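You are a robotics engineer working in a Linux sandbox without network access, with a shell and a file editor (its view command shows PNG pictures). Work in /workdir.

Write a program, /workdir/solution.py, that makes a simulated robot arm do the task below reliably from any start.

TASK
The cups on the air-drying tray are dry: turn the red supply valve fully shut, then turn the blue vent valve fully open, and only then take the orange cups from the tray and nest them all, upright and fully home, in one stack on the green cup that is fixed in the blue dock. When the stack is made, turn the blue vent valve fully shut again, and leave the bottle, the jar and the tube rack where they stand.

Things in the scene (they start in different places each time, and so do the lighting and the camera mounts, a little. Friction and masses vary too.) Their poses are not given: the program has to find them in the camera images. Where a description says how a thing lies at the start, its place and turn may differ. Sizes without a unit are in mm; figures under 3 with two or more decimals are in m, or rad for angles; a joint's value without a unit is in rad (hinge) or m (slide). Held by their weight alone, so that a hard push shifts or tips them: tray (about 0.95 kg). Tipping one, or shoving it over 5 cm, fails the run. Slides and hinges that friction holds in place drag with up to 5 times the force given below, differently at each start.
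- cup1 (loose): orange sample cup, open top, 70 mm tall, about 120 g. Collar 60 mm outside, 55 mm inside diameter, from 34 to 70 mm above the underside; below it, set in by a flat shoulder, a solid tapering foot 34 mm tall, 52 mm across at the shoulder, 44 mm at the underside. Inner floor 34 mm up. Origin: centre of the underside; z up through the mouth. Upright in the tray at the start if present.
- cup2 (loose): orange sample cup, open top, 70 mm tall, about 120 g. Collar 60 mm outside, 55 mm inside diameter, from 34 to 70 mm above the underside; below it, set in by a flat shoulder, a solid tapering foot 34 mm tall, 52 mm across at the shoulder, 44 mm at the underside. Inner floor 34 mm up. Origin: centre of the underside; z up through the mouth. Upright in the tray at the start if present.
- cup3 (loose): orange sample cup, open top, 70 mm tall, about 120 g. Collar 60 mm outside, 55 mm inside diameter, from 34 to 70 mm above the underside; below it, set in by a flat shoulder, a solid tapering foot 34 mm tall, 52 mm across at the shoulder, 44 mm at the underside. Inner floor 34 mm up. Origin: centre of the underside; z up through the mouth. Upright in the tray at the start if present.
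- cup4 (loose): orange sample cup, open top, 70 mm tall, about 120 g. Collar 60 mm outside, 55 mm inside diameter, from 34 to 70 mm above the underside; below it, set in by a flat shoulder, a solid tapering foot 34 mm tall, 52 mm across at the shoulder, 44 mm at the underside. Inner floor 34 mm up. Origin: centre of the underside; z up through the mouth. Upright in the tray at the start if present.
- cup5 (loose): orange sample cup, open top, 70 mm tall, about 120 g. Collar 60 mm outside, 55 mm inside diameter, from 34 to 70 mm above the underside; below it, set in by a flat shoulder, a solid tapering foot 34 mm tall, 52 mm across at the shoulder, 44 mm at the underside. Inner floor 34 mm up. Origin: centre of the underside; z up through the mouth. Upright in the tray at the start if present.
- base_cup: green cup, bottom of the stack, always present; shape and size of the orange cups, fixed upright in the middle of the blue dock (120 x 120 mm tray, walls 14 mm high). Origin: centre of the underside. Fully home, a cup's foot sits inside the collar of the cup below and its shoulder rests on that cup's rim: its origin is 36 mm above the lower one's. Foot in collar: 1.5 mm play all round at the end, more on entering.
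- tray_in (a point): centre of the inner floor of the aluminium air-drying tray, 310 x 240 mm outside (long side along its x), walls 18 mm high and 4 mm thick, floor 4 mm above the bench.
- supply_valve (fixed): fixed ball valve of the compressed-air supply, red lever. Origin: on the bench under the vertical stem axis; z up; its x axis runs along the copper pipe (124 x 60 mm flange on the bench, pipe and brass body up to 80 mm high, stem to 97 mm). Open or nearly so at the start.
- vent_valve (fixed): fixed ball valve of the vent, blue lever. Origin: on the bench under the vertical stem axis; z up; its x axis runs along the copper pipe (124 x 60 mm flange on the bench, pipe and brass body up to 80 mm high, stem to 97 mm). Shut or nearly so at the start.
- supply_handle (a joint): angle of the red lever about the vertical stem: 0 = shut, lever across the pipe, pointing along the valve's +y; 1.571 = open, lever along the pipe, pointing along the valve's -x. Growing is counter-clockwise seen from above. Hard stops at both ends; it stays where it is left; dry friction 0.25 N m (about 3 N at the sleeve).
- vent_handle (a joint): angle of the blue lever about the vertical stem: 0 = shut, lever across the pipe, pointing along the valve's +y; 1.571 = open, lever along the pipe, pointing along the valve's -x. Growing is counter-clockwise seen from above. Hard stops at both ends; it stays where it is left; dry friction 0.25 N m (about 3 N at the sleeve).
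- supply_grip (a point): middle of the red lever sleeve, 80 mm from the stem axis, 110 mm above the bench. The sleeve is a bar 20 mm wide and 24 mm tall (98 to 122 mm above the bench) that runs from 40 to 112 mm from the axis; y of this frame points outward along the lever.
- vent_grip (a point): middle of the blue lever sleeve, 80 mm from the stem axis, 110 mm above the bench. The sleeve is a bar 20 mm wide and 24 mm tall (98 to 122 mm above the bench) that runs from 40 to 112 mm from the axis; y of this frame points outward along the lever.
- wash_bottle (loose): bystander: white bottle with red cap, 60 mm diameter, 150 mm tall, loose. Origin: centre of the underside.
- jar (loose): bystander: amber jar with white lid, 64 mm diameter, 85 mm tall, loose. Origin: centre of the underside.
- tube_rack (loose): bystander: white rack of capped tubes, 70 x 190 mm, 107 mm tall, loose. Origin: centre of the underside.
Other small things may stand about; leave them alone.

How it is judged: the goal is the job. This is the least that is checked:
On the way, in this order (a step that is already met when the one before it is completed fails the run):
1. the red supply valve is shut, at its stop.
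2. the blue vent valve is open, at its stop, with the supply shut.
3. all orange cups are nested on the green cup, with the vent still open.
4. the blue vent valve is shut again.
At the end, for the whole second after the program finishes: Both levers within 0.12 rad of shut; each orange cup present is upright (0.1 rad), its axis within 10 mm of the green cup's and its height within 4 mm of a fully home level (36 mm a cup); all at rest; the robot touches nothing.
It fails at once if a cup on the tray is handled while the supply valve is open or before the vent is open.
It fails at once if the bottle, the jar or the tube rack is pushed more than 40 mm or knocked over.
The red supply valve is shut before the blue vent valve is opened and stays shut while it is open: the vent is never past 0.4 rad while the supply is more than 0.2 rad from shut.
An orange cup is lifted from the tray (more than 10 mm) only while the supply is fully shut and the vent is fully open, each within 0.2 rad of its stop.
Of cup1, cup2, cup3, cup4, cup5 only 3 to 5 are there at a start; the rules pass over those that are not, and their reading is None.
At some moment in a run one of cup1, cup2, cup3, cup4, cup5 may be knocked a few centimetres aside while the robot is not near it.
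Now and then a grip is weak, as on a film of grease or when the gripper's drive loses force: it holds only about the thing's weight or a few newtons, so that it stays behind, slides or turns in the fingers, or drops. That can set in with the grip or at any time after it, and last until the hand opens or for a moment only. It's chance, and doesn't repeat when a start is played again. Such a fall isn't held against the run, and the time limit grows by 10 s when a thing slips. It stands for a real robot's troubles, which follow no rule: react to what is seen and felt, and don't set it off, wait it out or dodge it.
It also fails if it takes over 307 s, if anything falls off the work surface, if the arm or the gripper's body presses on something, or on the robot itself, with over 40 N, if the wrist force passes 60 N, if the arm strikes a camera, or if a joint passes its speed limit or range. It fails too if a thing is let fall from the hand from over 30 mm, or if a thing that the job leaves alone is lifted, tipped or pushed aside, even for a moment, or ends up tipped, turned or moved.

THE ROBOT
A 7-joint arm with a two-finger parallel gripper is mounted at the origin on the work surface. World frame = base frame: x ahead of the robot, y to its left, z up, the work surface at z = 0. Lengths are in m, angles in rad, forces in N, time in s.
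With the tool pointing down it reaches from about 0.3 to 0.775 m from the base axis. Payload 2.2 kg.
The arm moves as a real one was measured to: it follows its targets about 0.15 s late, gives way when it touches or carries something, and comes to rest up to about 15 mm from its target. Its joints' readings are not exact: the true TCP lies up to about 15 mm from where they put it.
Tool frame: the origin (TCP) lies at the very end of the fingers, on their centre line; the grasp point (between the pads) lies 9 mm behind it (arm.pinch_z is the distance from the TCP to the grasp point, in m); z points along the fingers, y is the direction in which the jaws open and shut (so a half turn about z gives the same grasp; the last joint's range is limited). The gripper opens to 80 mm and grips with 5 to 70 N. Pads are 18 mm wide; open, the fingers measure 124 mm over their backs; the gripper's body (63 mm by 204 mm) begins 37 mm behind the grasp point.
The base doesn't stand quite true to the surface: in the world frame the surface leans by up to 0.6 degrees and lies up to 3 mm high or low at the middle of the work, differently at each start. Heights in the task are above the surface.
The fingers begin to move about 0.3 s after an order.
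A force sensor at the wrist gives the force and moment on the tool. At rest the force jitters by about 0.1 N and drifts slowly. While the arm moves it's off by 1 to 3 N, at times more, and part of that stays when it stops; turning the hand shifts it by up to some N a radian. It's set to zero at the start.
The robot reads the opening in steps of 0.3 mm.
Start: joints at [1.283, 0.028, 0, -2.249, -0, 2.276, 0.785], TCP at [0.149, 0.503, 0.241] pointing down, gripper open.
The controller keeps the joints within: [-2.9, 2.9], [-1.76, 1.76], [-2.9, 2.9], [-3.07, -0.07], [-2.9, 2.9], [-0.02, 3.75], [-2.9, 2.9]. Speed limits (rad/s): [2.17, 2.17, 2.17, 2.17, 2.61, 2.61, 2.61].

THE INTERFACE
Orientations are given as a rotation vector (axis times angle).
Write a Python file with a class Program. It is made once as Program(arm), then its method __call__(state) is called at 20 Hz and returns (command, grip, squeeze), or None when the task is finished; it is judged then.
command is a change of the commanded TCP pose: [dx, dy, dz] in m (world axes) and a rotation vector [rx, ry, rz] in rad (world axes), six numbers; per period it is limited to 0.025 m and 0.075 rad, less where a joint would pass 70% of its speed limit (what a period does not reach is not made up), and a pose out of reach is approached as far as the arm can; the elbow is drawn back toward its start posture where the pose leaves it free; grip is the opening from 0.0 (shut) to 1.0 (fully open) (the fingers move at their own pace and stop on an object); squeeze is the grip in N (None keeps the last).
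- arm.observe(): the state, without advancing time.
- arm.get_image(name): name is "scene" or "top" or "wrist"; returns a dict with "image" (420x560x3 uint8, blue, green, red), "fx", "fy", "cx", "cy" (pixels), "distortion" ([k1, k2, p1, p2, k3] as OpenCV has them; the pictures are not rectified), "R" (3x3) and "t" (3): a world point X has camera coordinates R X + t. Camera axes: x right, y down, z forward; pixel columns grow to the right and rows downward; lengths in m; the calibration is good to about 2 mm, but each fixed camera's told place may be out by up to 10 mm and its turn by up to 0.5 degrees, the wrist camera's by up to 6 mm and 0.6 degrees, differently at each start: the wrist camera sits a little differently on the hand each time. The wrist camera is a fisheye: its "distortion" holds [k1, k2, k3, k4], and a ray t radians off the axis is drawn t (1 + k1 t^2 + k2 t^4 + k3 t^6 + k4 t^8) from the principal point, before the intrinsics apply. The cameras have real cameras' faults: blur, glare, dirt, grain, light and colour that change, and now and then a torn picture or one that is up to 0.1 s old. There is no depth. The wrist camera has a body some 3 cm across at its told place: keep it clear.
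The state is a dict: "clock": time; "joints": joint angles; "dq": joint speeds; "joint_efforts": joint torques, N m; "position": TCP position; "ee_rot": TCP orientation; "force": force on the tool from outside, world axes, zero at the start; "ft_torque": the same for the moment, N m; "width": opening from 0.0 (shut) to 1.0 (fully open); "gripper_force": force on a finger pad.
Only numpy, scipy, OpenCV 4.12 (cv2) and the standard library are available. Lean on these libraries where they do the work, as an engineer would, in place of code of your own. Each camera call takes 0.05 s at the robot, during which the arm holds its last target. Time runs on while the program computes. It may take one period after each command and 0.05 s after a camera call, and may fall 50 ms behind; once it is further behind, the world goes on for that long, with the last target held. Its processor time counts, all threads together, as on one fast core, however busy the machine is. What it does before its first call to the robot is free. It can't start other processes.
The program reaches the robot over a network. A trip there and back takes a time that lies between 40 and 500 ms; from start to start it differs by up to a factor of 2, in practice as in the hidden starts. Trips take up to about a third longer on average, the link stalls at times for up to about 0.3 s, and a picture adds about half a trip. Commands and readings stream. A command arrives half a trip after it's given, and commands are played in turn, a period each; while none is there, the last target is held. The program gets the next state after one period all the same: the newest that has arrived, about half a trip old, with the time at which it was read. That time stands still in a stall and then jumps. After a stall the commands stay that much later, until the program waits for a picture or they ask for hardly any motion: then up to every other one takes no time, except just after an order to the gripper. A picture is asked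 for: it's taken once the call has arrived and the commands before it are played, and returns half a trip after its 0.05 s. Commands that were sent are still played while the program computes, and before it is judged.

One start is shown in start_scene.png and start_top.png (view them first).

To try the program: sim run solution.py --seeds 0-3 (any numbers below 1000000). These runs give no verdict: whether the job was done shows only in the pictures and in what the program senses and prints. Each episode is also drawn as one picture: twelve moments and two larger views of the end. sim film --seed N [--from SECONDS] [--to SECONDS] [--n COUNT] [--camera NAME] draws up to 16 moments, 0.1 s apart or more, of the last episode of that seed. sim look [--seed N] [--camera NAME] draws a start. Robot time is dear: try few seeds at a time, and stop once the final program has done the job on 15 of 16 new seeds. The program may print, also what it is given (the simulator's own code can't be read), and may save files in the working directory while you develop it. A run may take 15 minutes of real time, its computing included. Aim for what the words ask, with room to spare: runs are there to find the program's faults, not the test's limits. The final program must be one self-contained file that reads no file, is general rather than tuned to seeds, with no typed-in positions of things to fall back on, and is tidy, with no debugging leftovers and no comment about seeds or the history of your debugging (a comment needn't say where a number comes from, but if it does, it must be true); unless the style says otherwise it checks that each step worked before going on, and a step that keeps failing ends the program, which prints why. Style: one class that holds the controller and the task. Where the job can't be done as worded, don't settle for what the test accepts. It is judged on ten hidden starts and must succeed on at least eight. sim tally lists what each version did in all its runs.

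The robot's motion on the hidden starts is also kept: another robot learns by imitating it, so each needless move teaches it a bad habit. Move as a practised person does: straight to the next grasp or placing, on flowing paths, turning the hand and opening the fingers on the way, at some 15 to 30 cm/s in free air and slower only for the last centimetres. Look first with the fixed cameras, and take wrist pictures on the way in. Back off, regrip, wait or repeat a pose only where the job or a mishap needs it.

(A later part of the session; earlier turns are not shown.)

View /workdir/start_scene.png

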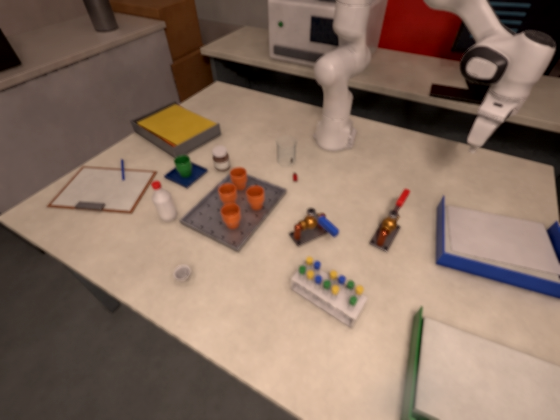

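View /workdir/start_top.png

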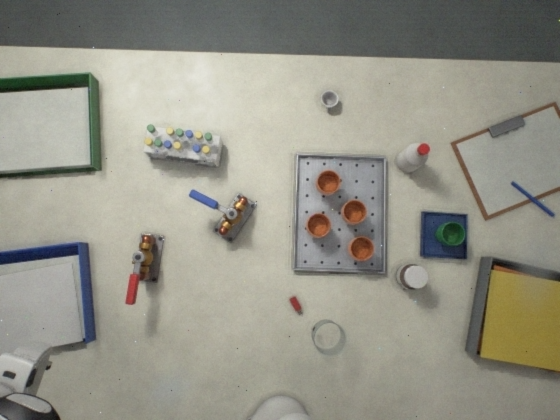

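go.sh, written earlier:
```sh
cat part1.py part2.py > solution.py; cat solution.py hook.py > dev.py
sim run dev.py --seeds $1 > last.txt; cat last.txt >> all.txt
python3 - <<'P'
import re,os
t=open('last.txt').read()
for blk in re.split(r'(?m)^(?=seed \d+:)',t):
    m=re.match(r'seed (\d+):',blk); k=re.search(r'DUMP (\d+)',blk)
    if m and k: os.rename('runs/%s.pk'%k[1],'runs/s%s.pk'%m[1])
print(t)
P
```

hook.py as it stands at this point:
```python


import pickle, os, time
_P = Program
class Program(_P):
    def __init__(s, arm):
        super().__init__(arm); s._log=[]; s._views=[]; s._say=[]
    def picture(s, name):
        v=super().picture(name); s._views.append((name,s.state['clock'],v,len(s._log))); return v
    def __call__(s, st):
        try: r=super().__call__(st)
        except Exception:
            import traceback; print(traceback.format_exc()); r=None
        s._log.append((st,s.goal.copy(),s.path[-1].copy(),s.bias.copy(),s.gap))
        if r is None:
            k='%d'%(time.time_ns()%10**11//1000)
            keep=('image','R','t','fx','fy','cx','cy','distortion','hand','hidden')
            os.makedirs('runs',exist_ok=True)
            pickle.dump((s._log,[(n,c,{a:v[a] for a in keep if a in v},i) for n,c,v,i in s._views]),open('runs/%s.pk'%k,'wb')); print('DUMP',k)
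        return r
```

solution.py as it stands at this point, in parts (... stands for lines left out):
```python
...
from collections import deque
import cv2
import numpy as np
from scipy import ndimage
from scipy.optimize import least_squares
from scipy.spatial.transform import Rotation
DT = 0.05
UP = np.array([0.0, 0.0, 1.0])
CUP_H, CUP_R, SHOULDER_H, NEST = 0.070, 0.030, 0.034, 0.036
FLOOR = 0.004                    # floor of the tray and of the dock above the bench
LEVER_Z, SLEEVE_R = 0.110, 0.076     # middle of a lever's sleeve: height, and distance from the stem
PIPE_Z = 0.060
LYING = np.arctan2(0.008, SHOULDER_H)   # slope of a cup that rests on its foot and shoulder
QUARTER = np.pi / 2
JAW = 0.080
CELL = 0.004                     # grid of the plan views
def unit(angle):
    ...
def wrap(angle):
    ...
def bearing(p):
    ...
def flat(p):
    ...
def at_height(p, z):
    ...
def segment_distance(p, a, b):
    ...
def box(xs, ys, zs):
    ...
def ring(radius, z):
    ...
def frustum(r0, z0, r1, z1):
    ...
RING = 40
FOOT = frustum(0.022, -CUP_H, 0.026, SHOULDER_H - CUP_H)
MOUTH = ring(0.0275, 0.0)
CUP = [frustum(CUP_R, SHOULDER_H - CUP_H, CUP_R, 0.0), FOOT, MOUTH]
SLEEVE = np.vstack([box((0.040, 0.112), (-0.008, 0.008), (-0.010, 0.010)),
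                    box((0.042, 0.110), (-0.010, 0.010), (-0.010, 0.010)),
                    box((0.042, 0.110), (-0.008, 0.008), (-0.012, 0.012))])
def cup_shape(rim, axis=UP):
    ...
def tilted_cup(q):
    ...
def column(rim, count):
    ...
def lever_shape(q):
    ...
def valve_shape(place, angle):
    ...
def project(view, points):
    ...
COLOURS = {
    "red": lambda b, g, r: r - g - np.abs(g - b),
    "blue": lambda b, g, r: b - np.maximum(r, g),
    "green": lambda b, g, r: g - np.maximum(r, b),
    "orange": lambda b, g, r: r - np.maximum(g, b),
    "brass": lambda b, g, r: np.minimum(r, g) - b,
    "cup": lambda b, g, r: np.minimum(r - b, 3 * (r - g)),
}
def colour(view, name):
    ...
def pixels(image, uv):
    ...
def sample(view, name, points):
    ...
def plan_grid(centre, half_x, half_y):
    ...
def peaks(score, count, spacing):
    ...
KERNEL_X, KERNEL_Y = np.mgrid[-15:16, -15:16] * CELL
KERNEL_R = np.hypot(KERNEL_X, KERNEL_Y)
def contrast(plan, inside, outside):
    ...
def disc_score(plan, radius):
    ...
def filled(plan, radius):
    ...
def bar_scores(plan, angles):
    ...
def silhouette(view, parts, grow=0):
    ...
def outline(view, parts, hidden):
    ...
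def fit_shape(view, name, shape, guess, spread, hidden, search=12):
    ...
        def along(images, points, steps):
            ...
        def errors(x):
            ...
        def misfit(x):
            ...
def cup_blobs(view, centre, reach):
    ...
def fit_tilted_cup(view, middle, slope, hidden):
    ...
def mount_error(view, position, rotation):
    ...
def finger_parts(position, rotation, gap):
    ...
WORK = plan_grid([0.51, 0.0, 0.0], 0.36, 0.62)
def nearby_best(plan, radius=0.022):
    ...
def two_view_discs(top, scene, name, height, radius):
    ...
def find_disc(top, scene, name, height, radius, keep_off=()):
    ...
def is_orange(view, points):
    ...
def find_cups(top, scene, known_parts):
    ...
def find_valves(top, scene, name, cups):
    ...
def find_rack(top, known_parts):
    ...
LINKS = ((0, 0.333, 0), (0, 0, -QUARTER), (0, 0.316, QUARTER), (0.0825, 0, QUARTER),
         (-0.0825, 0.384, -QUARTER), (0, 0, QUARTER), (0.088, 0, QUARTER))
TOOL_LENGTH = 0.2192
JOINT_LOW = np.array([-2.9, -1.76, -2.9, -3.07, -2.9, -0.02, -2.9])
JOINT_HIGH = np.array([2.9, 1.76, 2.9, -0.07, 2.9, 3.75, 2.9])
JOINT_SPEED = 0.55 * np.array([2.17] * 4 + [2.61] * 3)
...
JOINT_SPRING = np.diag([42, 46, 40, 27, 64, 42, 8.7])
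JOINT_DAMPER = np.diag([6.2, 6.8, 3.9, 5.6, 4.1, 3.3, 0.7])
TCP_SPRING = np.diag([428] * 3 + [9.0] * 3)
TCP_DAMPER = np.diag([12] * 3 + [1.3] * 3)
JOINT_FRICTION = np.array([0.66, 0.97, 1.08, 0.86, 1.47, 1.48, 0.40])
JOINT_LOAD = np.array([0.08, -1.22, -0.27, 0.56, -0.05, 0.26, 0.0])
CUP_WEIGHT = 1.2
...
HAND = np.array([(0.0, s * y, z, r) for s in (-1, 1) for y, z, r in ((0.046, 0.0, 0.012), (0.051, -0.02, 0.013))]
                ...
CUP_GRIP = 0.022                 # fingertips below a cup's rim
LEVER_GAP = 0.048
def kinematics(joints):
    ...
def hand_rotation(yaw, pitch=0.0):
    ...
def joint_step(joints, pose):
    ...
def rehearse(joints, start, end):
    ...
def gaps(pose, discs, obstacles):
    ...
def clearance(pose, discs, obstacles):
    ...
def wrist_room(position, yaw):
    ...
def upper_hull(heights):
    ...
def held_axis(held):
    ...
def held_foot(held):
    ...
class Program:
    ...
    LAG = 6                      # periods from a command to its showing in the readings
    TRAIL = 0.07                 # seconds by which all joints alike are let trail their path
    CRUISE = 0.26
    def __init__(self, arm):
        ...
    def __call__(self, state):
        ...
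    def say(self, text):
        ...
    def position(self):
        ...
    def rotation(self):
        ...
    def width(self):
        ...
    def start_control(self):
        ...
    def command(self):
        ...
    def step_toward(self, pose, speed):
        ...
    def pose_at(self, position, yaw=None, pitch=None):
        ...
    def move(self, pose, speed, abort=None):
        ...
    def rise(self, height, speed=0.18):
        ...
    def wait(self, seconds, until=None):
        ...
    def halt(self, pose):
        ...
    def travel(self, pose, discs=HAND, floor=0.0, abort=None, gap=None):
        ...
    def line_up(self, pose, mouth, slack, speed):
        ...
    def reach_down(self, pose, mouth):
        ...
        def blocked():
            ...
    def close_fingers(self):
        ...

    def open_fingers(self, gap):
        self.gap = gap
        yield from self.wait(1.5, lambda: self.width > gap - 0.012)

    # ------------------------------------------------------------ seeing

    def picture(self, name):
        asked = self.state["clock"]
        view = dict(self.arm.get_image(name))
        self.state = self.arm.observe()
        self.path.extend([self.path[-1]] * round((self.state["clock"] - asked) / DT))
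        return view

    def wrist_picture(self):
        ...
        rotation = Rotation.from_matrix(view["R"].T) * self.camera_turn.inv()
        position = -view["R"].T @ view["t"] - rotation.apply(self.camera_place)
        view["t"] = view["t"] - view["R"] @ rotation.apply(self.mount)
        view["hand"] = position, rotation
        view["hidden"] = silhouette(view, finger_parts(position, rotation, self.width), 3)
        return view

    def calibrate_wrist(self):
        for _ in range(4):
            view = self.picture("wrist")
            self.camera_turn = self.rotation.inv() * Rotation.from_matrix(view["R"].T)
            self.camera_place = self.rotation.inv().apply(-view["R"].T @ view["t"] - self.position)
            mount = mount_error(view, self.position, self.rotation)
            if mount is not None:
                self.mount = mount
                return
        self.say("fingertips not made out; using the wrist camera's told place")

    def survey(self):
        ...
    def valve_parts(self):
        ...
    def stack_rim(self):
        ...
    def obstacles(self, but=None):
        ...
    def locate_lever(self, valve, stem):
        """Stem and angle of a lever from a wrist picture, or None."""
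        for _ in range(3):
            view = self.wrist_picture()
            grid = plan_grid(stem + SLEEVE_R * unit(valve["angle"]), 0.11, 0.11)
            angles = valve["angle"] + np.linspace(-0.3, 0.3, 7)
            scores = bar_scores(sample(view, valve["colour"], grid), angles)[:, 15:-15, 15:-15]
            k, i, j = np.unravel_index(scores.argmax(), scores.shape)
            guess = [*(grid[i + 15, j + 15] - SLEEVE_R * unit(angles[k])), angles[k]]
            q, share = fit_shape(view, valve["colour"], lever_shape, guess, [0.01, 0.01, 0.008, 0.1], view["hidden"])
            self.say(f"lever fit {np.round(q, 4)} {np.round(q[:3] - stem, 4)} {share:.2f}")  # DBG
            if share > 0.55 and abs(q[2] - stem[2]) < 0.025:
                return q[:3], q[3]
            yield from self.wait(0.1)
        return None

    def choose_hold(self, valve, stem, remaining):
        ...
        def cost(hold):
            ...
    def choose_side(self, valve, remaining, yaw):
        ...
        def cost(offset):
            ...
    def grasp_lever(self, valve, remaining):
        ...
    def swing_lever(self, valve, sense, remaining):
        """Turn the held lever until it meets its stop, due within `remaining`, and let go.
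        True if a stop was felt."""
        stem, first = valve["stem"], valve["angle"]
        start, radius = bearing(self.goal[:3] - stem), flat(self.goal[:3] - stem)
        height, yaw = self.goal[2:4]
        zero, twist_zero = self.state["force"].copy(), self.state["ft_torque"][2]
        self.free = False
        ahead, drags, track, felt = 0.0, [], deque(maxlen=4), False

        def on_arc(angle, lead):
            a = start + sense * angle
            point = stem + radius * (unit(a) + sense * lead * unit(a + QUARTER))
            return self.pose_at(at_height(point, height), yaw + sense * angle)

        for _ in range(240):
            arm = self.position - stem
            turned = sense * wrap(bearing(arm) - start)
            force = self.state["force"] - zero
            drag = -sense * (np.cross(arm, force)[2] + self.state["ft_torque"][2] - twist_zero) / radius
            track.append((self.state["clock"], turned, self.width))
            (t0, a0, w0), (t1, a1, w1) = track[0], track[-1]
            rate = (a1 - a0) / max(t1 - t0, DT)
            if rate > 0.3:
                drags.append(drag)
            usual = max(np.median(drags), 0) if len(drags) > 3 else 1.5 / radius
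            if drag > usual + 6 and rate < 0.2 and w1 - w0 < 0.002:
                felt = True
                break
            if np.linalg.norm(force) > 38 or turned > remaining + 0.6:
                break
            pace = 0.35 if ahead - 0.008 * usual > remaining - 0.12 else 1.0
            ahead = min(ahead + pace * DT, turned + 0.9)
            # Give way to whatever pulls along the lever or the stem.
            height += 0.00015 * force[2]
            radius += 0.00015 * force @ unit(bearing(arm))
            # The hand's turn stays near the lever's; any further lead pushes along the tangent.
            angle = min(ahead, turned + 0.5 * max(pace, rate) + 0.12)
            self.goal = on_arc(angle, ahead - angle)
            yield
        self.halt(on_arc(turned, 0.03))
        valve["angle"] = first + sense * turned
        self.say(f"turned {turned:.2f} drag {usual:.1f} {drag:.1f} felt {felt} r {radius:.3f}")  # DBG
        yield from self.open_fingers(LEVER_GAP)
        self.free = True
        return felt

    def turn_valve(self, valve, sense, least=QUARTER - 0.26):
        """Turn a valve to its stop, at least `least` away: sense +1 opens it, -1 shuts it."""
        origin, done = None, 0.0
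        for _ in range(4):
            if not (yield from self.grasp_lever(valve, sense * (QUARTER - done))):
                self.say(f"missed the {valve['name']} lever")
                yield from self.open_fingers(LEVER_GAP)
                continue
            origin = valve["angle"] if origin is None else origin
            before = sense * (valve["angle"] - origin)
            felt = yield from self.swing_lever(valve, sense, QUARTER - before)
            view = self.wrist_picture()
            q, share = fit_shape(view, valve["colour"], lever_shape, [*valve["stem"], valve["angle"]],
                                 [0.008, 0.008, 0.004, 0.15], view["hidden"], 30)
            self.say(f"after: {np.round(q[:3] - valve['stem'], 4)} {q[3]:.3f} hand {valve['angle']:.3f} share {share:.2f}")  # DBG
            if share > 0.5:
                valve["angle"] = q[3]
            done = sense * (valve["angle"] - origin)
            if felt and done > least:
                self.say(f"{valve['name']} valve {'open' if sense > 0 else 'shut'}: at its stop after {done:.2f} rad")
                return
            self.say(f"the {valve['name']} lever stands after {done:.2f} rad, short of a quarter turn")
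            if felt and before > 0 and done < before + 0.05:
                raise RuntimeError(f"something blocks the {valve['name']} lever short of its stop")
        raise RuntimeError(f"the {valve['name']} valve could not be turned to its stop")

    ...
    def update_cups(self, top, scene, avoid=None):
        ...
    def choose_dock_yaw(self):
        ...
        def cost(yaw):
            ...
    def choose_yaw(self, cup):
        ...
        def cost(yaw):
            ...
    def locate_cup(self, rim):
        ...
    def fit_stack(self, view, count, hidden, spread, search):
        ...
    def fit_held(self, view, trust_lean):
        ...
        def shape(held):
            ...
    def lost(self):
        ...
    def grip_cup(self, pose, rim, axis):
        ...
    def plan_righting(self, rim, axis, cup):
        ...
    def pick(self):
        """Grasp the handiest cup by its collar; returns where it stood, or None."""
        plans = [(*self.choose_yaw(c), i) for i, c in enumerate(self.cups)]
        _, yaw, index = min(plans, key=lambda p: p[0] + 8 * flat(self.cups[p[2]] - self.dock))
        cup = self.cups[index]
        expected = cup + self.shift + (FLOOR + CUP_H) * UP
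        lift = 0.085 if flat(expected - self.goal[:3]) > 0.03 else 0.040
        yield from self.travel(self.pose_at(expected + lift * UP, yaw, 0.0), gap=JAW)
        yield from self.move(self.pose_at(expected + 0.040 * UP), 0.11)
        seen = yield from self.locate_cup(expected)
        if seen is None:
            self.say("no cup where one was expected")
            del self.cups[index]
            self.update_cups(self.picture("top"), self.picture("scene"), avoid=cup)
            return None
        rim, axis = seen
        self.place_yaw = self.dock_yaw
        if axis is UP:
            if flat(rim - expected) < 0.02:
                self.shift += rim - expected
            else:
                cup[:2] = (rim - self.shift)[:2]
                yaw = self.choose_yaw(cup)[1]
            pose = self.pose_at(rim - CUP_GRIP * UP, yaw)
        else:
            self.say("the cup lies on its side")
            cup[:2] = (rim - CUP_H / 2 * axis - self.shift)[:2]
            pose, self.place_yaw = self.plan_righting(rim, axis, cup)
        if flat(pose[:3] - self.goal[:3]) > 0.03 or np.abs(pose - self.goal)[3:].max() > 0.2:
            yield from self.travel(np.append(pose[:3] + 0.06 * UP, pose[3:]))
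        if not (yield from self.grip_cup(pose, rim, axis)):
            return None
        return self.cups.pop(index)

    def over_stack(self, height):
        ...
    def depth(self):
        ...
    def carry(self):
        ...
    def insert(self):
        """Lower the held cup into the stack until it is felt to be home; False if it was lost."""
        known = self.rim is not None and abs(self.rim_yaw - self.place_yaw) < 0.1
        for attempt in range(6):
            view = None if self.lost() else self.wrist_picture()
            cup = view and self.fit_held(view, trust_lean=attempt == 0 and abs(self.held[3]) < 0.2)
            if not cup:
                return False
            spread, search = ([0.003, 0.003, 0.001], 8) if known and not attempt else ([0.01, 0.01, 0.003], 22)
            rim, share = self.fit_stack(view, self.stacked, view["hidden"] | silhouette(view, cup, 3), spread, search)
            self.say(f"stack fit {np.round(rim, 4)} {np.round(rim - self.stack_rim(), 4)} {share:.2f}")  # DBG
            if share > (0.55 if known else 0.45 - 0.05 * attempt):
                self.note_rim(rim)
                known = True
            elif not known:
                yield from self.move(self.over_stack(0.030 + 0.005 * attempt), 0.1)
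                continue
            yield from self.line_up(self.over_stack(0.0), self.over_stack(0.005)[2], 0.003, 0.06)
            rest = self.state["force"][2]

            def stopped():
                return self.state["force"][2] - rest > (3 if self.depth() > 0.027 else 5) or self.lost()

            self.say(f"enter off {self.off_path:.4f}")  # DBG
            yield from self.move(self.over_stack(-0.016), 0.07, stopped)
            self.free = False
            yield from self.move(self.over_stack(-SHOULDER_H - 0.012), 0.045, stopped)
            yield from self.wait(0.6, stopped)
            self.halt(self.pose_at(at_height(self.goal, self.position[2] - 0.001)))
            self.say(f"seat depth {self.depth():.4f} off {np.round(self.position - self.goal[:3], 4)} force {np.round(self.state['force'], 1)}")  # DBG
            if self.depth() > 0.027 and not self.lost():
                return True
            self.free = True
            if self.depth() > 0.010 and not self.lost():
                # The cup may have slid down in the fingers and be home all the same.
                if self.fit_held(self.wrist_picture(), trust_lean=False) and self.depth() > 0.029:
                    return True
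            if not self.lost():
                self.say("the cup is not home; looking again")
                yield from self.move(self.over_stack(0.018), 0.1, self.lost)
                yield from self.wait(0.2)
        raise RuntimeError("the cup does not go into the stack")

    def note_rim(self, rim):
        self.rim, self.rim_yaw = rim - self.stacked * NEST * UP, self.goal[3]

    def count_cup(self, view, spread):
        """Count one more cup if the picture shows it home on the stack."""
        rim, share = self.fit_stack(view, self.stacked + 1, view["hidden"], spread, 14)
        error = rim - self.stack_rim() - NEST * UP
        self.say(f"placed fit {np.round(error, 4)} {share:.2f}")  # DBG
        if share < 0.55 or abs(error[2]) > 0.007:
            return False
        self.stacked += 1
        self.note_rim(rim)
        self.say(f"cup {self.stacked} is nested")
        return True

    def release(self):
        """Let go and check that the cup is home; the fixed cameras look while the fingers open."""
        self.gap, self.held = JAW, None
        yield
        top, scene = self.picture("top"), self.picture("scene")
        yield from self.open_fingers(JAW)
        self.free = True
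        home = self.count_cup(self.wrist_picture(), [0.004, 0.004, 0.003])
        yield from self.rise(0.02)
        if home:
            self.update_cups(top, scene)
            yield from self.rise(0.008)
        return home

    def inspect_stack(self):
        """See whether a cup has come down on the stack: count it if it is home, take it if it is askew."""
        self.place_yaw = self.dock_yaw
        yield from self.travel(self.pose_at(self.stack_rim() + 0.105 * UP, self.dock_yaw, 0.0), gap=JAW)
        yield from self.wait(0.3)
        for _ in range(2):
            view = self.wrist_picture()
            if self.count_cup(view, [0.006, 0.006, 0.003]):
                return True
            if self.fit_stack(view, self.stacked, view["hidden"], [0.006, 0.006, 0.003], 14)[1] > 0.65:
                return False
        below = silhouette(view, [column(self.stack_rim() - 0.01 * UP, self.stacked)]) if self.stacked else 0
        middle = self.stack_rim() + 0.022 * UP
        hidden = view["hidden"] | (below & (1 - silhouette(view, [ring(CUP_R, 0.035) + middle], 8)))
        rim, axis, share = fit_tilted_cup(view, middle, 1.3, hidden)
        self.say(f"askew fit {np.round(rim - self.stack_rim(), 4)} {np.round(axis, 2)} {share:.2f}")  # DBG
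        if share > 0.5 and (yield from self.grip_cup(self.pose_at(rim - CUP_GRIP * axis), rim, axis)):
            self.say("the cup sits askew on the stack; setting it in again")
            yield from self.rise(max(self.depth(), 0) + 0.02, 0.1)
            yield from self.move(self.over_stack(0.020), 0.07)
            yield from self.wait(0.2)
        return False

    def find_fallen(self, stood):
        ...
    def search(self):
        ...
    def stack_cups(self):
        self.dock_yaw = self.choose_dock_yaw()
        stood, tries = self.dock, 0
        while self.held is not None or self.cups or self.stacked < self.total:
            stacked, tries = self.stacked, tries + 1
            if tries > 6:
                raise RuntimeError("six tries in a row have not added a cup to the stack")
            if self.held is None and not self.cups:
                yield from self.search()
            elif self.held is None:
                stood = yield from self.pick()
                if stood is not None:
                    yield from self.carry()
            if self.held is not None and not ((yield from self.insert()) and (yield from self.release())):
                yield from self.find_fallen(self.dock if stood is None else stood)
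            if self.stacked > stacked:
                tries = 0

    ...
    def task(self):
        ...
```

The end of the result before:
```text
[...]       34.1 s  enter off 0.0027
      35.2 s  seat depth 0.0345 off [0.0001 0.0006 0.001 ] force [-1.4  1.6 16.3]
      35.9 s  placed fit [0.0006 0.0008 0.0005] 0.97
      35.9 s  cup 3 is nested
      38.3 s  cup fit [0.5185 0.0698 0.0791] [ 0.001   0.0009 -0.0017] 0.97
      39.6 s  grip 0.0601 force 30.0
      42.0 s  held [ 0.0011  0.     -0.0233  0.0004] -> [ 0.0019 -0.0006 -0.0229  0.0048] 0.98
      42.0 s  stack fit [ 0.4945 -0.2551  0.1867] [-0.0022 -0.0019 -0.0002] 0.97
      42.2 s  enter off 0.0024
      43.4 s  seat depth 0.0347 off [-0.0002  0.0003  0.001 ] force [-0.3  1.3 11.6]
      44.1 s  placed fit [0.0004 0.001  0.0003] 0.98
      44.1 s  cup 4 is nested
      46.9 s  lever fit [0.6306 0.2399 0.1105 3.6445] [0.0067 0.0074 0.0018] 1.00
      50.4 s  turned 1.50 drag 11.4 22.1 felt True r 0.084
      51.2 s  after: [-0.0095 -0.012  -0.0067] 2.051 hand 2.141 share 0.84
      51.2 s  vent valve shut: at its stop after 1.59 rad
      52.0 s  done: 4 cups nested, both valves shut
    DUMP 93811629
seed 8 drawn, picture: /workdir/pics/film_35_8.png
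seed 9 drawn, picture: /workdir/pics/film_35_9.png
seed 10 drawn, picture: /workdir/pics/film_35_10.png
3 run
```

```bash
cd /workdir; python3 - <<'E'
s=open('part2.py').read()
def rep(a,b):
    global s
    assert s.count(a)==1,(s.count(a),a); s=s.replace(a,b)
rep('''        self.halt(on_arc(turned, 0.03))
''','''        height, radius = self.position[2], flat(arm)
        self.halt(on_arc(turned, 0.03))
''')
rep('''        yield from self.open_fingers(LEVER_GAP)
        self.free = True
        return felt
''','''        return felt
''')
rep('''due within `remaining`, and let go.
        True if a stop was felt."""''','''due within `remaining`; True if one was felt."""''')
rep('''            view = self.wrist_picture()
            q, share = fit_shape(view, valve["colour"], lever_shape, [*valve["stem"]''','''            view = yield from self.let_go(LEVER_GAP, watch_cups=sense > 0)
            q, share = fit_shape(view, valve["colour"], lever_shape, [*valve["stem"]''')
rep('''    def calibrate_wrist(self):''','''    def let_go(self, gap, watch_cups):
        """Open the fingers and return a wrist picture; the fixed cameras look while they open."""
        self.gap, self.held = gap, None
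        yield
        if watch_cups:
            self.fixed_views = self.picture("top"), self.picture("scene")
        yield from self.open_fingers(gap)
        self.free = True
        return self.wrist_picture()

    def calibrate_wrist(self):''')
a=s.index("    def release("); b=s.index("    def inspect_stack(")
s=s[:a]+'''    def release(self):
        """Let go of the cup and check that it is home."""
        view = yield from self.let_go(JAW, watch_cups=True)
        if not self.count_cup(view):
            return False
        yield from self.rise(0.018)
        self.update_cups(*self.fixed_views)
        yield from self.rise(0.009)
        return True

'''+s[b:]
rep("def count_cup(self, view, spread):","def count_cup(self, view):")
rep('self.stacked + 1, view["hidden"], spread, 14)','self.stacked + 1, view["hidden"], [0.005, 0.005, 0.005], 16)')
rep("abs(error[2]) > 0.007","abs(error[2]) > (0.006 if self.stacked else 0.012)")
rep("self.count_cup(view, [0.006, 0.006, 0.003])","self.count_cup(view)")
rep('''        self.dock_yaw = self.choose_dock_yaw()
''','''        yield from self.rise(0.018)
        self.update_cups(*self.fixed_views)
        self.dock_yaw = self.choose_dock_yaw()
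        yield from self.rise(0.009)
''')
rep('''            if share > (0.55 if known else 0.45 - 0.05 * attempt):
                self.note_rim(rim)
                known = True
''','''            if share > (0.55 if known else 0.45 - 0.05 * attempt):
                # The close view after the last cup is the better one, unless the two disagree.
                if attempt or not known or flat(rim - self.stack_rim()) > 0.005:
                    self.note_rim(rim)
                known = True
''')
rep("if self.depth() > 0.027 and not self.lost():","if self.depth() > 0.023 and not self.lost():")
rep("and self.depth() > 0.029:","and self.depth() > 0.025:")
rep("0.045, stopped)","0.04, stopped)")
rep('''                cup[:2] = (rim - self.shift)[:2]
''','''                self.shift[2] += rim[2] - expected[2]
                cup[:2] = (rim - self.shift)[:2]
''')
open('part2.py','w').write(s)
h=open('hook.py').read()
h=h.replace('''        s._log.append(''','''        if r is not None and s._t0 is not None and s._plan:
            mode=s._plan[0]; d=flat(s.position-s.stack_rim()); 
            if s._fire is None and (mode=='lift' or (mode=='over' and d<.012) or (mode=='near' and d<.06) or (mode=='mid' and flat(s.position-s._p0)>.02)): s._fire=st['clock']; print('   FORCED DROP',mode,st['clock'])
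            if s._fire is not None:
                if st['clock']<s._fire+(.75 if mode=='lift' else .3): r=(r[0],.82,r[2])
                else: s._plan.pop(0); s._t0=s._fire=None
        s._log.append(''').replace("s._say=[]","s._t0=s._fire=None; s._plan=list(PLAN)").replace("    def picture(","""    def carry(s):
        if s._plan and s._plan[0] is None: s._plan.pop(0)
        elif s._fire is None: s._t0=s.state['clock']; s._p0=s.position.copy()
        yield from super().carry()
    def picture(""")
open('hook.py','w').write(h)
g=open('go.sh').read().replace("cat solution.py hook.py > dev.py",'(cat solution.py; echo "PLAN=[$2]"; cat hook.py) > dev.py')
open('go.sh','w').write(g)
E
bash go.sh 11-12 "'lift',None,'mid',None,'over',None,'near'" | grep -v "lever fit\|after:\|turned\|enter off"
```

```text
seed 11: ran (45.91 s, 1.07 s of it while the program computed)
  peaks (forces smoothed over 0.04 s; joint_speed as a share of its limit): {'wrist_N': 20.22, 'joint_speed': 0.55}
  printed:
       0.7 s  3 cups on the tray
       8.0 s  supply valve shut: at its stop after 1.43 rad
      14.3 s  vent valve open: at its stop after 1.55 rad
      17.0 s  cup fit [ 0.4939 -0.1458  0.0781] [-0.0026  0.0022  0.0091] 0.96
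      18.2 s  grip 0.0601 force 30.0
       FORCED DROP lift 18.2167
      19.6 s  the cup is out of the fingers
      22.4 s  cup fit [ 0.5101 -0.0515  0.0785] [ 0.0002 -0.0017  0.0003] 0.88
      23.8 s  grip 0.0595 force 30.0
      26.1 s  held [ 0.0015  0.     -0.0235 -0.0005] -> [-0.0001 -0.0003 -0.0192  0.0121] 1.00
      26.1 s  stack fit [ 0.4544 -0.353   0.0763] [-0.0037 -0.0015 -0.0021] 0.86
      27.5 s  seat depth 0.0341 off [-0.0004  0.001   0.001 ] force [0.  0.  2.5]
      28.3 s  placed fit [-0.0011  0.0017  0.0004] 1.00
      28.3 s  cup 1 is nested
      30.2 s  cup fit [ 0.5335 -0.138   0.0773] [ 0.0034  0.0015 -0.0012] 0.85
      31.6 s  grip 0.0595 force 29.9
       FORCED DROP mid 32.55
      33.6 s  the cup is out of the fingers
      34.9 s  placed fit [-0.0102  0.0085 -0.0123] 0.47
      36.7 s  cup fit [ 0.5646 -0.2554  0.0725] [-0.0049 -0.0094 -0.0047] 0.35
      36.7 s  lying fit [ 0.5741 -0.2386  0.0392] [0.3  0.93 0.21] 1.00
      36.7 s  the cup lies on its side
      36.7 s  righting cost 0.65 [ 0.56895713 -0.25457239  0.02942719  1.25567788 -0.3       ] 1.1999999999999993
      40.0 s  grip 0.0595 force 29.9
      42.6 s  held [ 0.0135  0.     -0.0152  1.0666] -> [ 1.3800e-02 -1.0000e-04 -1.9700e-02  1.0638e+00] 0.92
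      42.6 s  stack fit [ 0.4533 -0.3512  0.1127] [0. 0. 0.] 0.00
      42.9 s  held [ 1.3800e-02 -1.0000e-04 -1.9700e-02  1.0638e+00] -> [ 1.3800e-02 -1.0000e-04 -1.9600e-02  1.0623e+00] 0.93
      42.9 s  stack fit [ 0.4533 -0.3512  0.1127] [0. 0. 0.] 0.00
      43.3 s  held [ 1.3800e-02 -1.0000e-04 -1.9600e-02  1.0623e+00] -> [ 1.3700e-02 -1.0000e-04 -1.9400e-02  1.0606e+00] 0.89
      43.3 s  stack fit [ 0.4533 -0.3512  0.1127] [0. 0. 0.] 0.00
      43.7 s  held [ 1.3700e-02 -1.0000e-04 -1.9400e-02  1.0606e+00] -> [ 1.3700e-02 -1.0000e-04 -1.9700e-02  1.0585e+00] 0.94
      43.7 s  stack fit [ 0.4533 -0.3512  0.1127] [0. 0. 0.] 0.00
      44.0 s  held [ 1.3700e-02 -1.0000e-04 -1.9700e-02  1.0585e+00] -> [ 1.350e-02 -2.000e-04 -1.920e-02  1.058e+00] 0.89
      44.0 s  stack fit [ 0.4533 -0.3512  0.1127] [0. 0. 0.] 0.00
      44.4 s  held [ 1.350e-02 -2.000e-04 -1.920e-02  1.058e+00] -> [ 1.3700e-02 -1.0000e-04 -1.9600e-02  1.0567e+00] 0.90
      44.4 s  stack fit [ 0.4533 -0.3512  0.1127] [0. 0. 0.] 0.00
      44.5 s  stopped: the cup does not go into the stack
    DUMP 9170892
seed 12: ran (70.36 s, 1.59 s of it while the program computed)
  peaks (forces smoothed over 0.04 s; joint_speed as a share of its limit): {'wrist_N': 27.32, 'joint_speed': 0.56}
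  printed:
       0.7 s  5 cups on the tray
       8.0 s  supply valve shut: at its stop after 1.42 rad
      13.6 s  the vent lever stands after 1.51 rad, short of a quarter turn
      17.3 s  vent valve open: at its stop after 1.50 rad
      19.9 s  cup fit [ 0.5083 -0.0907  0.0786] [-0.0091  0.0001  0.0054] 0.65
      19.9 s  lying fit [ 0.5542 -0.0974  0.0332] [0.96 0.07 0.26] 0.43
      21.4 s  grip 0.0598 force 29.9
       FORCED DROP lift 21.45
      22.9 s  the cup is out of the fingers
      25.3 s  cup fit [ 0.5192 -0.0947  0.0808] [-0.0011 -0.004   0.0021] 0.88
      26.6 s  grip 0.0595 force 29.9
      28.8 s  held [ 0.0017  0.     -0.0233 -0.0039] -> [ 0.0012 -0.0003 -0.0218  0.0051] 0.76
      28.8 s  stack fit [ 0.5443 -0.375   0.0814] [ 0.0011 -0.0003  0.0007] 0.65
      30.1 s  seat depth 0.0325 off [-0.0005  0.0016  0.001 ] force [-2.5  1.8  9.1]
      30.8 s  placed fit [-0.0003  0.0022  0.0021] 0.87
      30.8 s  cup 1 is nested
      33.3 s  cup fit [ 0.6093 -0.0352  0.0815] [ 0.0021 -0.0005  0.0008] 0.91
      34.6 s  grip 0.0595 force 30.0
       FORCED DROP mid 35.6
      36.5 s  the cup is out of the fingers
      39.3 s  cup fit [ 0.7159 -0.107   0.0838] [-0.0014  0.0002  0.0023] 0.91
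      40.6 s  grip 0.0607 force 30.3
      43.1 s  held [-0.0002  0.     -0.0228 -0.0044] -> [-0.0008 -0.0003 -0.0223 -0.0027] 0.78
      43.1 s  stack fit [ 0.5397 -0.3726  0.1193] [-0.0043  0.0001 -0.0002] 0.73
      44.5 s  seat depth 0.0348 off [-0.0008 -0.0003  0.001 ] force [-2.4  1.2 11.6]
      45.3 s  placed fit [-0.0006 -0.0001 -0.0002] 0.92
      45.3 s  cup 2 is nested
      47.8 s  cup fit [0.5101 0.0087 0.0798] [ 0.0023  0.0037 -0.0041] 0.94
      49.2 s  grip 0.0607 force 30.2
       FORCED DROP over 51.5583
      51.9 s  held [ 0.0016  0.     -0.0233  0.0005] -> [ 0.0006 -0.0004 -0.0213  0.004 ] 0.73
      51.9 s  stack fit [ 0.5397 -0.3724  0.155 ] [-0.0037  0.0004 -0.0003] 0.67
      52.6 s  seat depth 0.0070 off [-0.0009  0.001   0.001 ] force [-0.2  0.4  0.4]
      52.6 s  the cup is out of the fingers
      54.0 s  placed fit [0.0006 0.0026 0.0013] 0.79
      54.0 s  cup 3 is nested
      56.6 s  cup fit [ 0.7042 -0.0238  0.079 ] [-0.002  -0.0045 -0.0008] 0.93
      57.9 s  grip 0.0604 force 29.2
      58.5 s  the cup is out of the fingers
      58.8 s  cup fit [ 0.7033 -0.025   0.0905] [-0.0009 -0.0013  0.0115] 0.65
      58.8 s  lying fit [ 0.701  -0.0208  0.0673] [-0.6   0.64  0.48] 0.51
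      61.6 s  grip 0.0595 force 30.0
       FORCED DROP near 63.8583
      64.4 s  held [ 0.0003  0.     -0.0233 -0.0024] -> [-0.0044 -0.0005 -0.0162 -0.1097] 0.74
      64.4 s  stack fit [ 0.5419 -0.3693  0.1925] [-0.0022  0.001  -0.0001] 0.81
      65.2 s  seat depth 0.0039 off [-0.0029  0.0005  0.001 ] force [-0.3  0.  -0.1]
      65.2 s  the cup is out of the fingers
      66.6 s  placed fit [-0.0029  0.004   0.0028] 0.63
      66.6 s  cup 4 is nested
      68.6 s  cup fit [ 0.6495 -0.2253  0.0947] [-0.0058  0.0038  0.0042] 0.43
      68.6 s  lying fit [ 0.6913 -0.2322  0.0491] [0.97 0.05 0.24] 1.00
      68.6 s  the cup lies on its side
      68.6 s  righting cost 5.78 [ 0.6746874  -0.23300713  0.03890549  0.05123718 -0.3       ] -4.440892098500626e-16
      68.6 s  stopped: a cup lies where the hand cannot take it and stand it up
    DUMP 69089439
seed 11 drawn, picture: /workdir/pics/film_37_11.png
seed 12 drawn, picture: /workdir/pics/film_37_12.png
2 run
```

```bash
cd /workdir && wc -l part1.py part2.py hook.py && cat part1.py
```

```bash
cd /workdir && sed -n 1,420p part2.py
```

```bash
cd /workdir && sed -n '421,$p' part2.py; cat hook.py go.sh; sim tally
```

```text
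  429 part1.py
  851 part2.py
   30 hook.py
 1310 total
"""Shut the supply, open the vent, nest the orange cups on the green one, shut the vent.

The fixed cameras give the layout.  The wrist camera, calibrated on the fingertips, refines
each grasp and placing by fitting the thing's known shape to its outline.  Wrist force finds
the valves' stops and the seat of each cup.
"""
from collections import deque

import cv2
import numpy as np
from scipy import ndimage
from scipy.optimize import least_squares
from scipy.spatial.transform import Rotation

DT = 0.05
UP = np.array([0.0, 0.0, 1.0])

CUP_H, CUP_R, SHOULDER_H, NEST = 0.070, 0.030, 0.034, 0.036
FLOOR = 0.004                    # floor of the tray and of the dock above the bench
LEVER_Z, SLEEVE_R = 0.110, 0.076     # middle of a lever's sleeve: height, and distance from the stem
PIPE_Z = 0.060
LYING = np.arctan2(0.008, SHOULDER_H)   # slope of a cup that rests on its foot and shoulder
QUARTER = np.pi / 2
JAW = 0.080
CELL = 0.004                     # grid of the plan views


# ---------------------------------------------------------------- geometry

def unit(angle):
    return np.array([np.cos(angle), np.sin(angle), 0.0])


def wrap(angle):
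    return (angle + np.pi) % (2 * np.pi) - np.pi


def bearing(p):
    return np.arctan2(p[1], p[0])


def flat(p):
    return np.hypot(p[0], p[1])


def at_height(p, z):
    return np.array([p[0], p[1], z])


def segment_distance(p, a, b):
    """Distance in plan from p to the segment a-b."""
    d, e = b[:2] - a[:2], p[:2] - a[:2]
    return flat(e - d * np.clip(e @ d / (d @ d + 1e-12), 0, 1))


def box(xs, ys, zs):
    return np.array([(x, y, z) for x in xs for y in ys for z in zs])


def ring(radius, z):
    return np.array([radius * unit(a) + z * UP for a in np.linspace(0, 2 * np.pi, RING, endpoint=False)])


def frustum(r0, z0, r1, z1):
    return np.vstack([ring(r0, z0), ring(r1, z1)])


# A shape is a list of convex parts, each given by its corners.  A lone ring is a cup's mouth.
RING = 40
FOOT = frustum(0.022, -CUP_H, 0.026, SHOULDER_H - CUP_H)
MOUTH = ring(0.0275, 0.0)
CUP = [frustum(CUP_R, SHOULDER_H - CUP_H, CUP_R, 0.0), FOOT, MOUTH]
SLEEVE = np.vstack([box((0.040, 0.112), (-0.008, 0.008), (-0.010, 0.010)),
                    box((0.042, 0.110), (-0.010, 0.010), (-0.010, 0.010)),
                    box((0.042, 0.110), (-0.008, 0.008), (-0.012, 0.012))])


def cup_shape(rim, axis=UP):
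    """A cup by the centre of its rim and the direction from its foot to its mouth."""
    side = np.cross(axis, [0.6, 0.8, 0.01]) if abs(axis[2]) > 0.7 else np.cross(axis, UP)
    side = side / np.linalg.norm(side)
    frame = np.array([side, np.cross(axis, side), axis])
    return [part @ frame + rim for part in CUP]


def tilted_cup(q):
    """Rim centre and axis of a cup with its middle at q[:3], its mouth toward q[3] and raised by q[4]."""
    axis = np.cos(q[4]) * unit(q[3]) + np.sin(q[4]) * UP
    return q[:3] + CUP_H / 2 * axis, axis


def column(rim, count):
    """The green cup with `count` cups nested on it, by the centre of the top rim."""
    return frustum(CUP_R, -CUP_H - count * NEST, CUP_R, 0.0) + rim


def lever_shape(q):
    """The sleeve of a lever with its stem at q[:3], pointing along the angle q[3]."""
    return [SLEEVE @ np.array([unit(q[3]), unit(q[3] + QUARTER), UP]) + q[:3]]


def valve_shape(place, angle):
    return [frustum(0.055, 0.0, 0.055, 0.080) + place] + lever_shape([*(place + LEVER_Z * UP), angle])


# ---------------------------------------------------------------- pictures

def project(view, points):
    cam = np.asarray(points, float) @ view["R"].T + view["t"]
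    x, y, z = cam[..., 0], cam[..., 1], cam[..., 2]
    r = np.hypot(x, y) + 1e-12
    k = view["distortion"]
    if len(k) == 4:
        t = np.arctan2(r, z)
        scale = t * np.polyval([k[3], k[2], k[1], k[0], 1], t * t) / r
    else:
        scale = np.polyval([k[4], k[1], k[0], 1], (r / z) ** 2) / z
    return np.stack([view["fx"] * scale * x + view["cx"], view["fy"] * scale * y + view["cy"]], -1)


COLOURS = {
    "red": lambda b, g, r: r - g - np.abs(g - b),
    "blue": lambda b, g, r: b - np.maximum(r, g),
    "green": lambda b, g, r: g - np.maximum(r, b),
    "orange": lambda b, g, r: r - np.maximum(g, b),
    "brass": lambda b, g, r: np.minimum(r, g) - b,
    "cup": lambda b, g, r: np.minimum(r - b, 3 * (r - g)),
}


def colour(view, name):
    """How strongly each pixel has the named colour, whatever the light's strength and tint."""
    if "channels" not in view:
        image = cv2.medianBlur(view["image"], 3).astype(np.float32)
        white = np.median(image[40:330:6, 60:500:6].reshape(-1, 3), axis=0) + 1
        view["channels"] = [c / w for c, w in zip(cv2.split(image), white)]
        view["light"] = sum(view["channels"]) + 0.09
    if name not in view:
        view[name] = np.maximum(COLOURS[name](*view["channels"]), 0) / view["light"]
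    return view[name]


def pixels(image, uv):
    grid = uv.astype(np.float32).reshape(-1, uv.shape[-2], 2)
    return cv2.remap(image, grid, None, cv2.INTER_LINEAR).reshape(uv.shape[:-1])


def sample(view, name, points):
    return pixels(colour(view, name), project(view, points))


def plan_grid(centre, half_x, half_y):
    x, y = np.meshgrid(np.arange(-half_x, half_x, CELL), np.arange(-half_y, half_y, CELL), indexing="ij")
    return np.dstack([x, y, 0 * x]) + centre


def peaks(score, count, spacing):
    top = (score == ndimage.maximum_filter(score, int(spacing / CELL) | 1)) & (score > 0)
    return sorted(zip(*np.nonzero(top)), key=lambda ij: -score[ij])[:count]


KERNEL_X, KERNEL_Y = np.mgrid[-15:16, -15:16] * CELL
KERNEL_R = np.hypot(KERNEL_X, KERNEL_Y)


def contrast(plan, inside, outside):
    """Mean of a plan view inside a footprint less the mean around it, for every place."""
    return cv2.filter2D(plan, -1, (inside / inside.sum() - outside / outside.sum()).astype(np.float32))


def disc_score(plan, radius):
    return contrast(plan, KERNEL_R < radius, np.abs(KERNEL_R - radius - 0.011) < 0.006)


def filled(plan, radius):
    """The weakest value within a disc, for every place."""
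    return cv2.erode(plan, (KERNEL_R < radius).astype(np.uint8))


def bar_scores(plan, angles):
    scores = []
    for a in angles:
        along = np.abs(KERNEL_X * np.cos(a) + KERNEL_Y * np.sin(a))
        across = np.abs(KERNEL_Y * np.cos(a) - KERNEL_X * np.sin(a))
        inside = np.clip((0.036 - along) / CELL + 0.5, 0, 1) * np.clip((0.010 - across) / CELL + 0.5, 0, 1)
        outside = (along < 0.055) & (across < 0.028) & ((along > 0.042) | (across > 0.017))
        scores.append(contrast(plan, inside, outside))
    return np.array(scores)


def silhouette(view, parts, grow=0):
    mask = np.zeros(view["image"].shape[:2], np.uint8)
    for part in parts:
        hull = cv2.convexHull(np.clip(project(view, part), -2000, 2000).round().astype(np.int32))
        cv2.fillConvexPoly(mask, hull, 1)
        if grow:
            cv2.polylines(mask, [hull], True, 1, 2 * grow)
    return mask


def outline(view, parts, hidden):
    """Visible points on a shape's outline: their weights on its corners, their outward normals,
    and which of them are on a mouth."""
    corners = project(view, np.vstack(parts))
    weights, normals, mouth, first = [], [], [], 0
    for part in parts:
        own = corners[first:first + len(part)].astype(np.float32)
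        hull = first + cv2.convexHull(own, returnPoints=False).ravel()
        first += len(part)
        if len(part) == RING and cv2.contourArea(own, oriented=True) > -200:
            continue             # a mouth that is turned away
        hull = np.append(hull, hull[0])
        edges = np.diff(corners[hull], axis=0)
        lengths = np.linalg.norm(edges, axis=1) + 1e-9
        run = np.append(0, np.cumsum(lengths))
        s = np.linspace(0, run[-1], int(np.clip(run[-1] / 4, 30, 110)), endpoint=False)
        k = np.searchsorted(run, s, side="right") - 1
        share = (s - run[k]) / lengths[k]
        w = np.zeros((len(s), len(corners)))
        w[np.arange(len(s)), hull[k]] = 1 - share
        w[np.arange(len(s)), hull[k + 1]] = share
        weights.append(w)
        normals.append(edges[k, ::-1] * [1, -1] / lengths[k, None])
        mouth += [len(part) == RING] * len(s)
    weights, normals, mouth = np.vstack(weights), np.vstack(normals), np.array(mouth)
    uv = weights @ corners
    outer = pixels(1 - silhouette(view, parts), uv + 2 * normals) > 0
    # A mouth is clearest where the cup's own wall, not the background, lies beyond it.
    walled = pixels(silhouette(view, parts), uv + 7 * normals) > 0
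    seen = (pixels(1 - hidden, uv) > 0) & np.where(mouth, walled, outer)
    return weights[seen], normals[seen], mouth[seen]


def fit_shape(view, name, shape, guess, spread, hidden, search=12):
    """Fit shape(q) to the edges of a colour, within `search` pixels of the guess.  `spread` says how
    far each number may be off.  Returns q and the share of the visible outline that lies on an edge."""
    purity = colour(view, name)
    amount = purity * view["light"]
    coloured = np.log(np.minimum(purity, 0.3 if name == "cup" else 0.09) + 0.04)
    bright = np.log(view["light"] + 0.2)
    shaded = -1.5 * np.log(np.maximum(view["light"] - amount, 0) + 0.15) + 2 * purity
    guess, spread = np.array(guess, float), np.array(spread)
    q, share = guess, 0.0
    for span in (0, 8, 5, 2.5):
        parts = shape(q)
        weights, normals, mouth = outline(view, parts, hidden)
        if len(weights) < 12:
            return q, 0.0
        uv = weights @ project(view, np.vstack(parts))

        def along(images, points, steps):
            across = points[..., None, :] + steps[:, None] * normals[:, None]
            return np.where(mouth[:, None], pixels(images[1], across), pixels(images[0], across))

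        if span == 0:
            shifts = np.mgrid[-search:search + 1:2, -search:search + 1:2].reshape(2, -1).T
            sides = [uv + shifts[:, None] + d * normals for d in (-2.5, 2.5)]
            inner, outer = (np.where(mouth, pixels(shaded, p), pixels(coloured, p)) for p in sides)
            edge = uv + shifts[np.tanh(inner - outer).sum(axis=1).argmax()]
            found = np.ones(len(uv), bool)
        else:
            steps = np.arange(-span - 1.5, span + 1.6, 0.5)
            profile = along((coloured, shaded), uv, steps)
            drop = profile[:, :-6] - profile[:, 6:]
            # Where the colour ends, a step in brightness either way adds to the evidence.
            profile = along((bright, bright), uv, steps)
            drop += np.clip(4 * drop, 0, 1.5) * np.abs(profile[:, :-6] - profile[:, 6:]) * ~mouth[:, None]
            best = (drop * np.exp(-0.5 * (steps[3:-3] / span) ** 2)).argmax(axis=1)
            found = drop[np.arange(len(best)), best] > 0.2
            edge = uv + steps[3:-3][best, None] * normals
            # The colour's amount, unlike its purity, blurs evenly to both sides of the true edge.
            near = np.arange(-2, 2.1, 0.5)
            fall = np.maximum(-np.diff(along((amount, shaded), edge, near), axis=1), 0) ** 2 + 1e-12
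            edge = edge + (fall @ (near[1:] - 0.25) / fall.sum(axis=1))[:, None] * normals
        if found.sum() < 10:
            return q, 0.0
        soft = span / 3 or 10.0

        def errors(x):
            return ((weights @ project(view, np.vstack(shape(x))) - edge) * normals).sum(axis=1)[found]

        def misfit(x):
            e = errors(x) / soft
            return np.append((0.6 if span else 0.1) * soft * np.sign(e) * np.sqrt(np.log1p(e * e)), (x - guess) / spread)

        q = least_squares(misfit, q, x_scale=spread, max_nfev=5, ftol=1e-2).x
        share = np.sum(np.abs(errors(q)) < 1.5) / len(weights)
    return q, share


def cup_blobs(view, centre, reach):
    """Places at the height of `centre`, within `reach` of it, that may show a cup; nearest first."""
    grid = plan_grid(centre, reach + 0.055, reach + 0.055)
    score = disc_score(np.log(sample(view, "cup", grid) + 0.06), 0.029)
    score[np.linalg.norm(grid - centre, axis=2) > reach] = 0
    blobs = [grid[ij] for ij in peaks(score, 3, 0.05) if score[ij] > 0.5 * score.max()]
    return sorted(blobs, key=lambda p: flat(p - centre))


def fit_tilted_cup(view, middle, slope, hidden):
    """The best fit of a cup near a slope, whichever way it points: rim, axis and share."""
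    fits = [fit_shape(view, "cup", lambda q: cup_shape(*tilted_cup(q)), [*middle, heading, slope],
                      [0.01, 0.01, 0.006, 0.5, 0.12], hidden, 16) for heading in np.arange(8) * np.pi / 4]
    q, share = max(fits, key=lambda fit: fit[1])
    return *tilted_cup(q), share


def mount_error(view, position, rotation):
    """Where the wrist camera sits against its told place (tool frame), from the outlines of
    the dark pads of the fully open hand; None if they are not made out."""
    grey = cv2.cvtColor(cv2.medianBlur(view["image"], 3), cv2.COLOR_BGR2GRAY).astype(np.float32)
    grey = cv2.GaussianBlur(np.log(grey + 40), (0, 0), 0.8)
    slope_u, slope_v = cv2.Sobel(grey, -1, 1, 0) / 8, cv2.Sobel(grey, -1, 0, 1) / 8
    shifts = np.mgrid[-22:22:0.5, -22:22:0.5].reshape(2, -1).T
    centres, seen = [], []
    for side in (-1, 1):
        ys = side * np.linspace(0.0415, 0.047, 5)
        front = project(view, rotation.apply(box([0.009], ys, [-0.0045])) + position)
        back = project(view, rotation.apply(box([-0.009], ys, [-0.0182])) + position)
        face = project(view, rotation.apply(box([-0.006], [side * 0.040], [-0.002])) + position)
        face = face + np.outer(np.linspace(-4, 4, 5), [0, 1])
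        score = 1.0
        for slope, uv in ((-slope_v, front), (slope_v, back), (-side * slope_u, face)):
            score = score * np.maximum(pixels(slope, shifts[:, None] + uv).mean(axis=1), 0)
        centres.append(rotation.apply([0.0, side * 0.042, -0.008]) + position)
        seen.append(project(view, centres[-1]) + shifts[score.argmax()])
    fit = least_squares(lambda e: (project(view, np.array(centres) - rotation.apply(e)) - seen).ravel(),
                        np.zeros(3), x_scale=1e-3)
    return fit.x if np.abs(fit.fun).max() < 2.5 and np.linalg.norm(fit.x) < 0.011 else None


def finger_parts(position, rotation, gap):
    parts = []
    for side in (-1, 1):
        pad = box((-0.010, 0.010), side * (gap / 2 + np.array([0.0, 0.014])), (-0.019, -0.001))
        bone = np.vstack([box((-0.010, 0.010), side * (gap / 2 + np.array([0.007, 0.015])), [-0.018]),
                          box((-0.012, 0.012), side * (gap / 2 + np.array([0.007, 0.027])), [-0.046])])
        parts += [rotation.apply(pad) + position, rotation.apply(bone) + position]
    return parts + [rotation.apply(box((-0.03, 0.031), np.linspace(-0.06, 0.06, 5), (-0.062, -0.07))) + position]


# ---------------------------------------------------------------- the fixed cameras

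WORK = plan_grid([0.51, 0.0, 0.0], 0.36, 0.62)


def nearby_best(plan, radius=0.022):
    """The best value close by, for every place: the fixed cameras disagree a little."""
    return cv2.dilate(plan, (KERNEL_R < radius).astype(np.uint8))


def two_view_discs(top, scene, name, height, radius):
    """How well both fixed cameras show a round thing of a colour, for every place."""
    above = sample(top, name, WORK + height * UP)
    side = nearby_best(filled(sample(scene, name, WORK + height * UP), radius / 2))
    return np.maximum(disc_score(above, radius), 0) * (side + 0.03)


def find_disc(top, scene, name, height, radius, keep_off=()):
    score = two_view_discs(top, scene, name, height, radius)
    for p in keep_off:
        score[np.linalg.norm(WORK[..., :2] - p[:2], axis=2) < 0.06] = 0
    return WORK[np.unravel_index(score.argmax(), score.shape)]


def is_orange(view, points):
    """Whether a patch has the cups' hue, between the red of a lever and the yellow of brass."""
    orange, brass = (sample(view, name, points).mean() for name in ("orange", "brass"))
    return 0.08 * orange < brass < 0.58 * orange


def find_cups(top, scene, known_parts):
    """Places on the bench of the orange cups, outside the outlines of the given parts."""
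    middle = (FLOOR + 0.055) * UP
    patch = box(*[np.linspace(-0.012, 0.012, 4)] * 2, [middle[2]])
    top_uv, scene_uv = project(top, WORK + middle), project(scene, WORK + middle)
    above = pixels(colour(top, "orange") * (1 - silhouette(top, known_parts, 2)), top_uv)
    aside = colour(scene, "orange") * (1 - silhouette(scene, known_parts, 3))
    score = disc_score(above, 0.028)
    solid = nearby_best(filled(above, 0.019), 0.006)
    seconded = nearby_best(filled(pixels(aside, scene_uv), 0.017))
    cups = []
    for ij in peaks(score, 25, 0.06):
        clear = score[ij] > 0.11 or (score[ij] > 0.03 and seconded[ij] > 0.15)
        if clear and solid[ij] > 0.55 * score[ij] and is_orange(top, WORK[ij] + patch):
            cups.append(WORK[ij].copy())
    # Glare or the arm may hide a cup from above; it is then what is left over in the side view.
    found = [part for cup in cups for part in cup_shape(cup + (FLOOR + CUP_H) * UP)]
    rest = pixels(aside * (1 - silhouette(scene, found, 5)), scene_uv)
    solid = cv2.GaussianBlur(filled(rest, 0.021), (0, 0), 1.5)
    for ij in peaks(solid, 5, 0.09):
        if solid[ij] > 0.12 and is_orange(scene, WORK[ij] + patch) and all(flat(WORK[ij] - c) > 0.06 for c in cups):
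            cups.append(WORK[ij].copy())
    return cups


def find_valves(top, scene, name, cups):
    """Possible (score, stem, lever angle) of the lever of a colour, best first."""
    plan = sample(top, name, WORK + LEVER_Z * UP)
    for cup in cups:
        plan[np.linalg.norm(WORK[..., :2] - cup[:2], axis=2) < 0.042] = 0
    angles = np.arange(0, np.pi, np.pi / 18)
    scores = bar_scores(plan, angles)
    score = scores.max(axis=0)
    side = nearby_best(cv2.blur(sample(scene, name, WORK + LEVER_Z * UP), (4, 4)))
    body = nearby_best(np.maximum(disc_score(sample(top, "brass", WORK + PIPE_Z * UP), 0.032), 0), 0.009)
    body_side = nearby_best(cv2.blur(sample(scene, "brass", WORK + PIPE_Z * UP), (8, 8)))
    found = []
    for ij in peaks(score, 16, 0.04):
        for angle in angles[scores[(slice(None), *ij)].argmax()] + np.array([0, np.pi]):
            stem = WORK[ij] - SLEEVE_R * unit(angle)
            cell = tuple(np.clip(((stem - WORK[0, 0])[:2] / CELL).round().astype(int), 0, np.array(score.shape) - 1))
            if all(flat(stem - cup) > 0.06 for cup in cups):
                found.append((score[ij] * (side[ij] + 0.02) * body[cell] * (body_side[cell] + 0.02), stem, angle))
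    return sorted(found, key=lambda f: -f[0])


def find_rack(top, known_parts):
    """Places of the tube rack's caps: the one spot with green, blue and yellow dots together."""
    uv = project(top, WORK + 0.102 * UP)
    clear = 1 - silhouette(top, known_parts, 2)
    plans = [pixels(colour(top, name) * clear, uv) for name in ("green", "blue", "brass")]
    dots = [np.maximum(disc_score(plan, 0.009), 0) for plan in plans]
    together = np.prod([cv2.GaussianBlur(d ** 2, (0, 0), 0.035 / CELL) for d in dots], axis=0)
    centre = WORK[np.unravel_index(together.argmax(), together.shape)]
    caps = np.max(dots, axis=0) * (np.linalg.norm(WORK - centre, axis=2) < 0.11)
    return [WORK[ij] for ij in peaks(caps, 12, 0.02) if caps[ij] > 0.3 * caps.max()]
```

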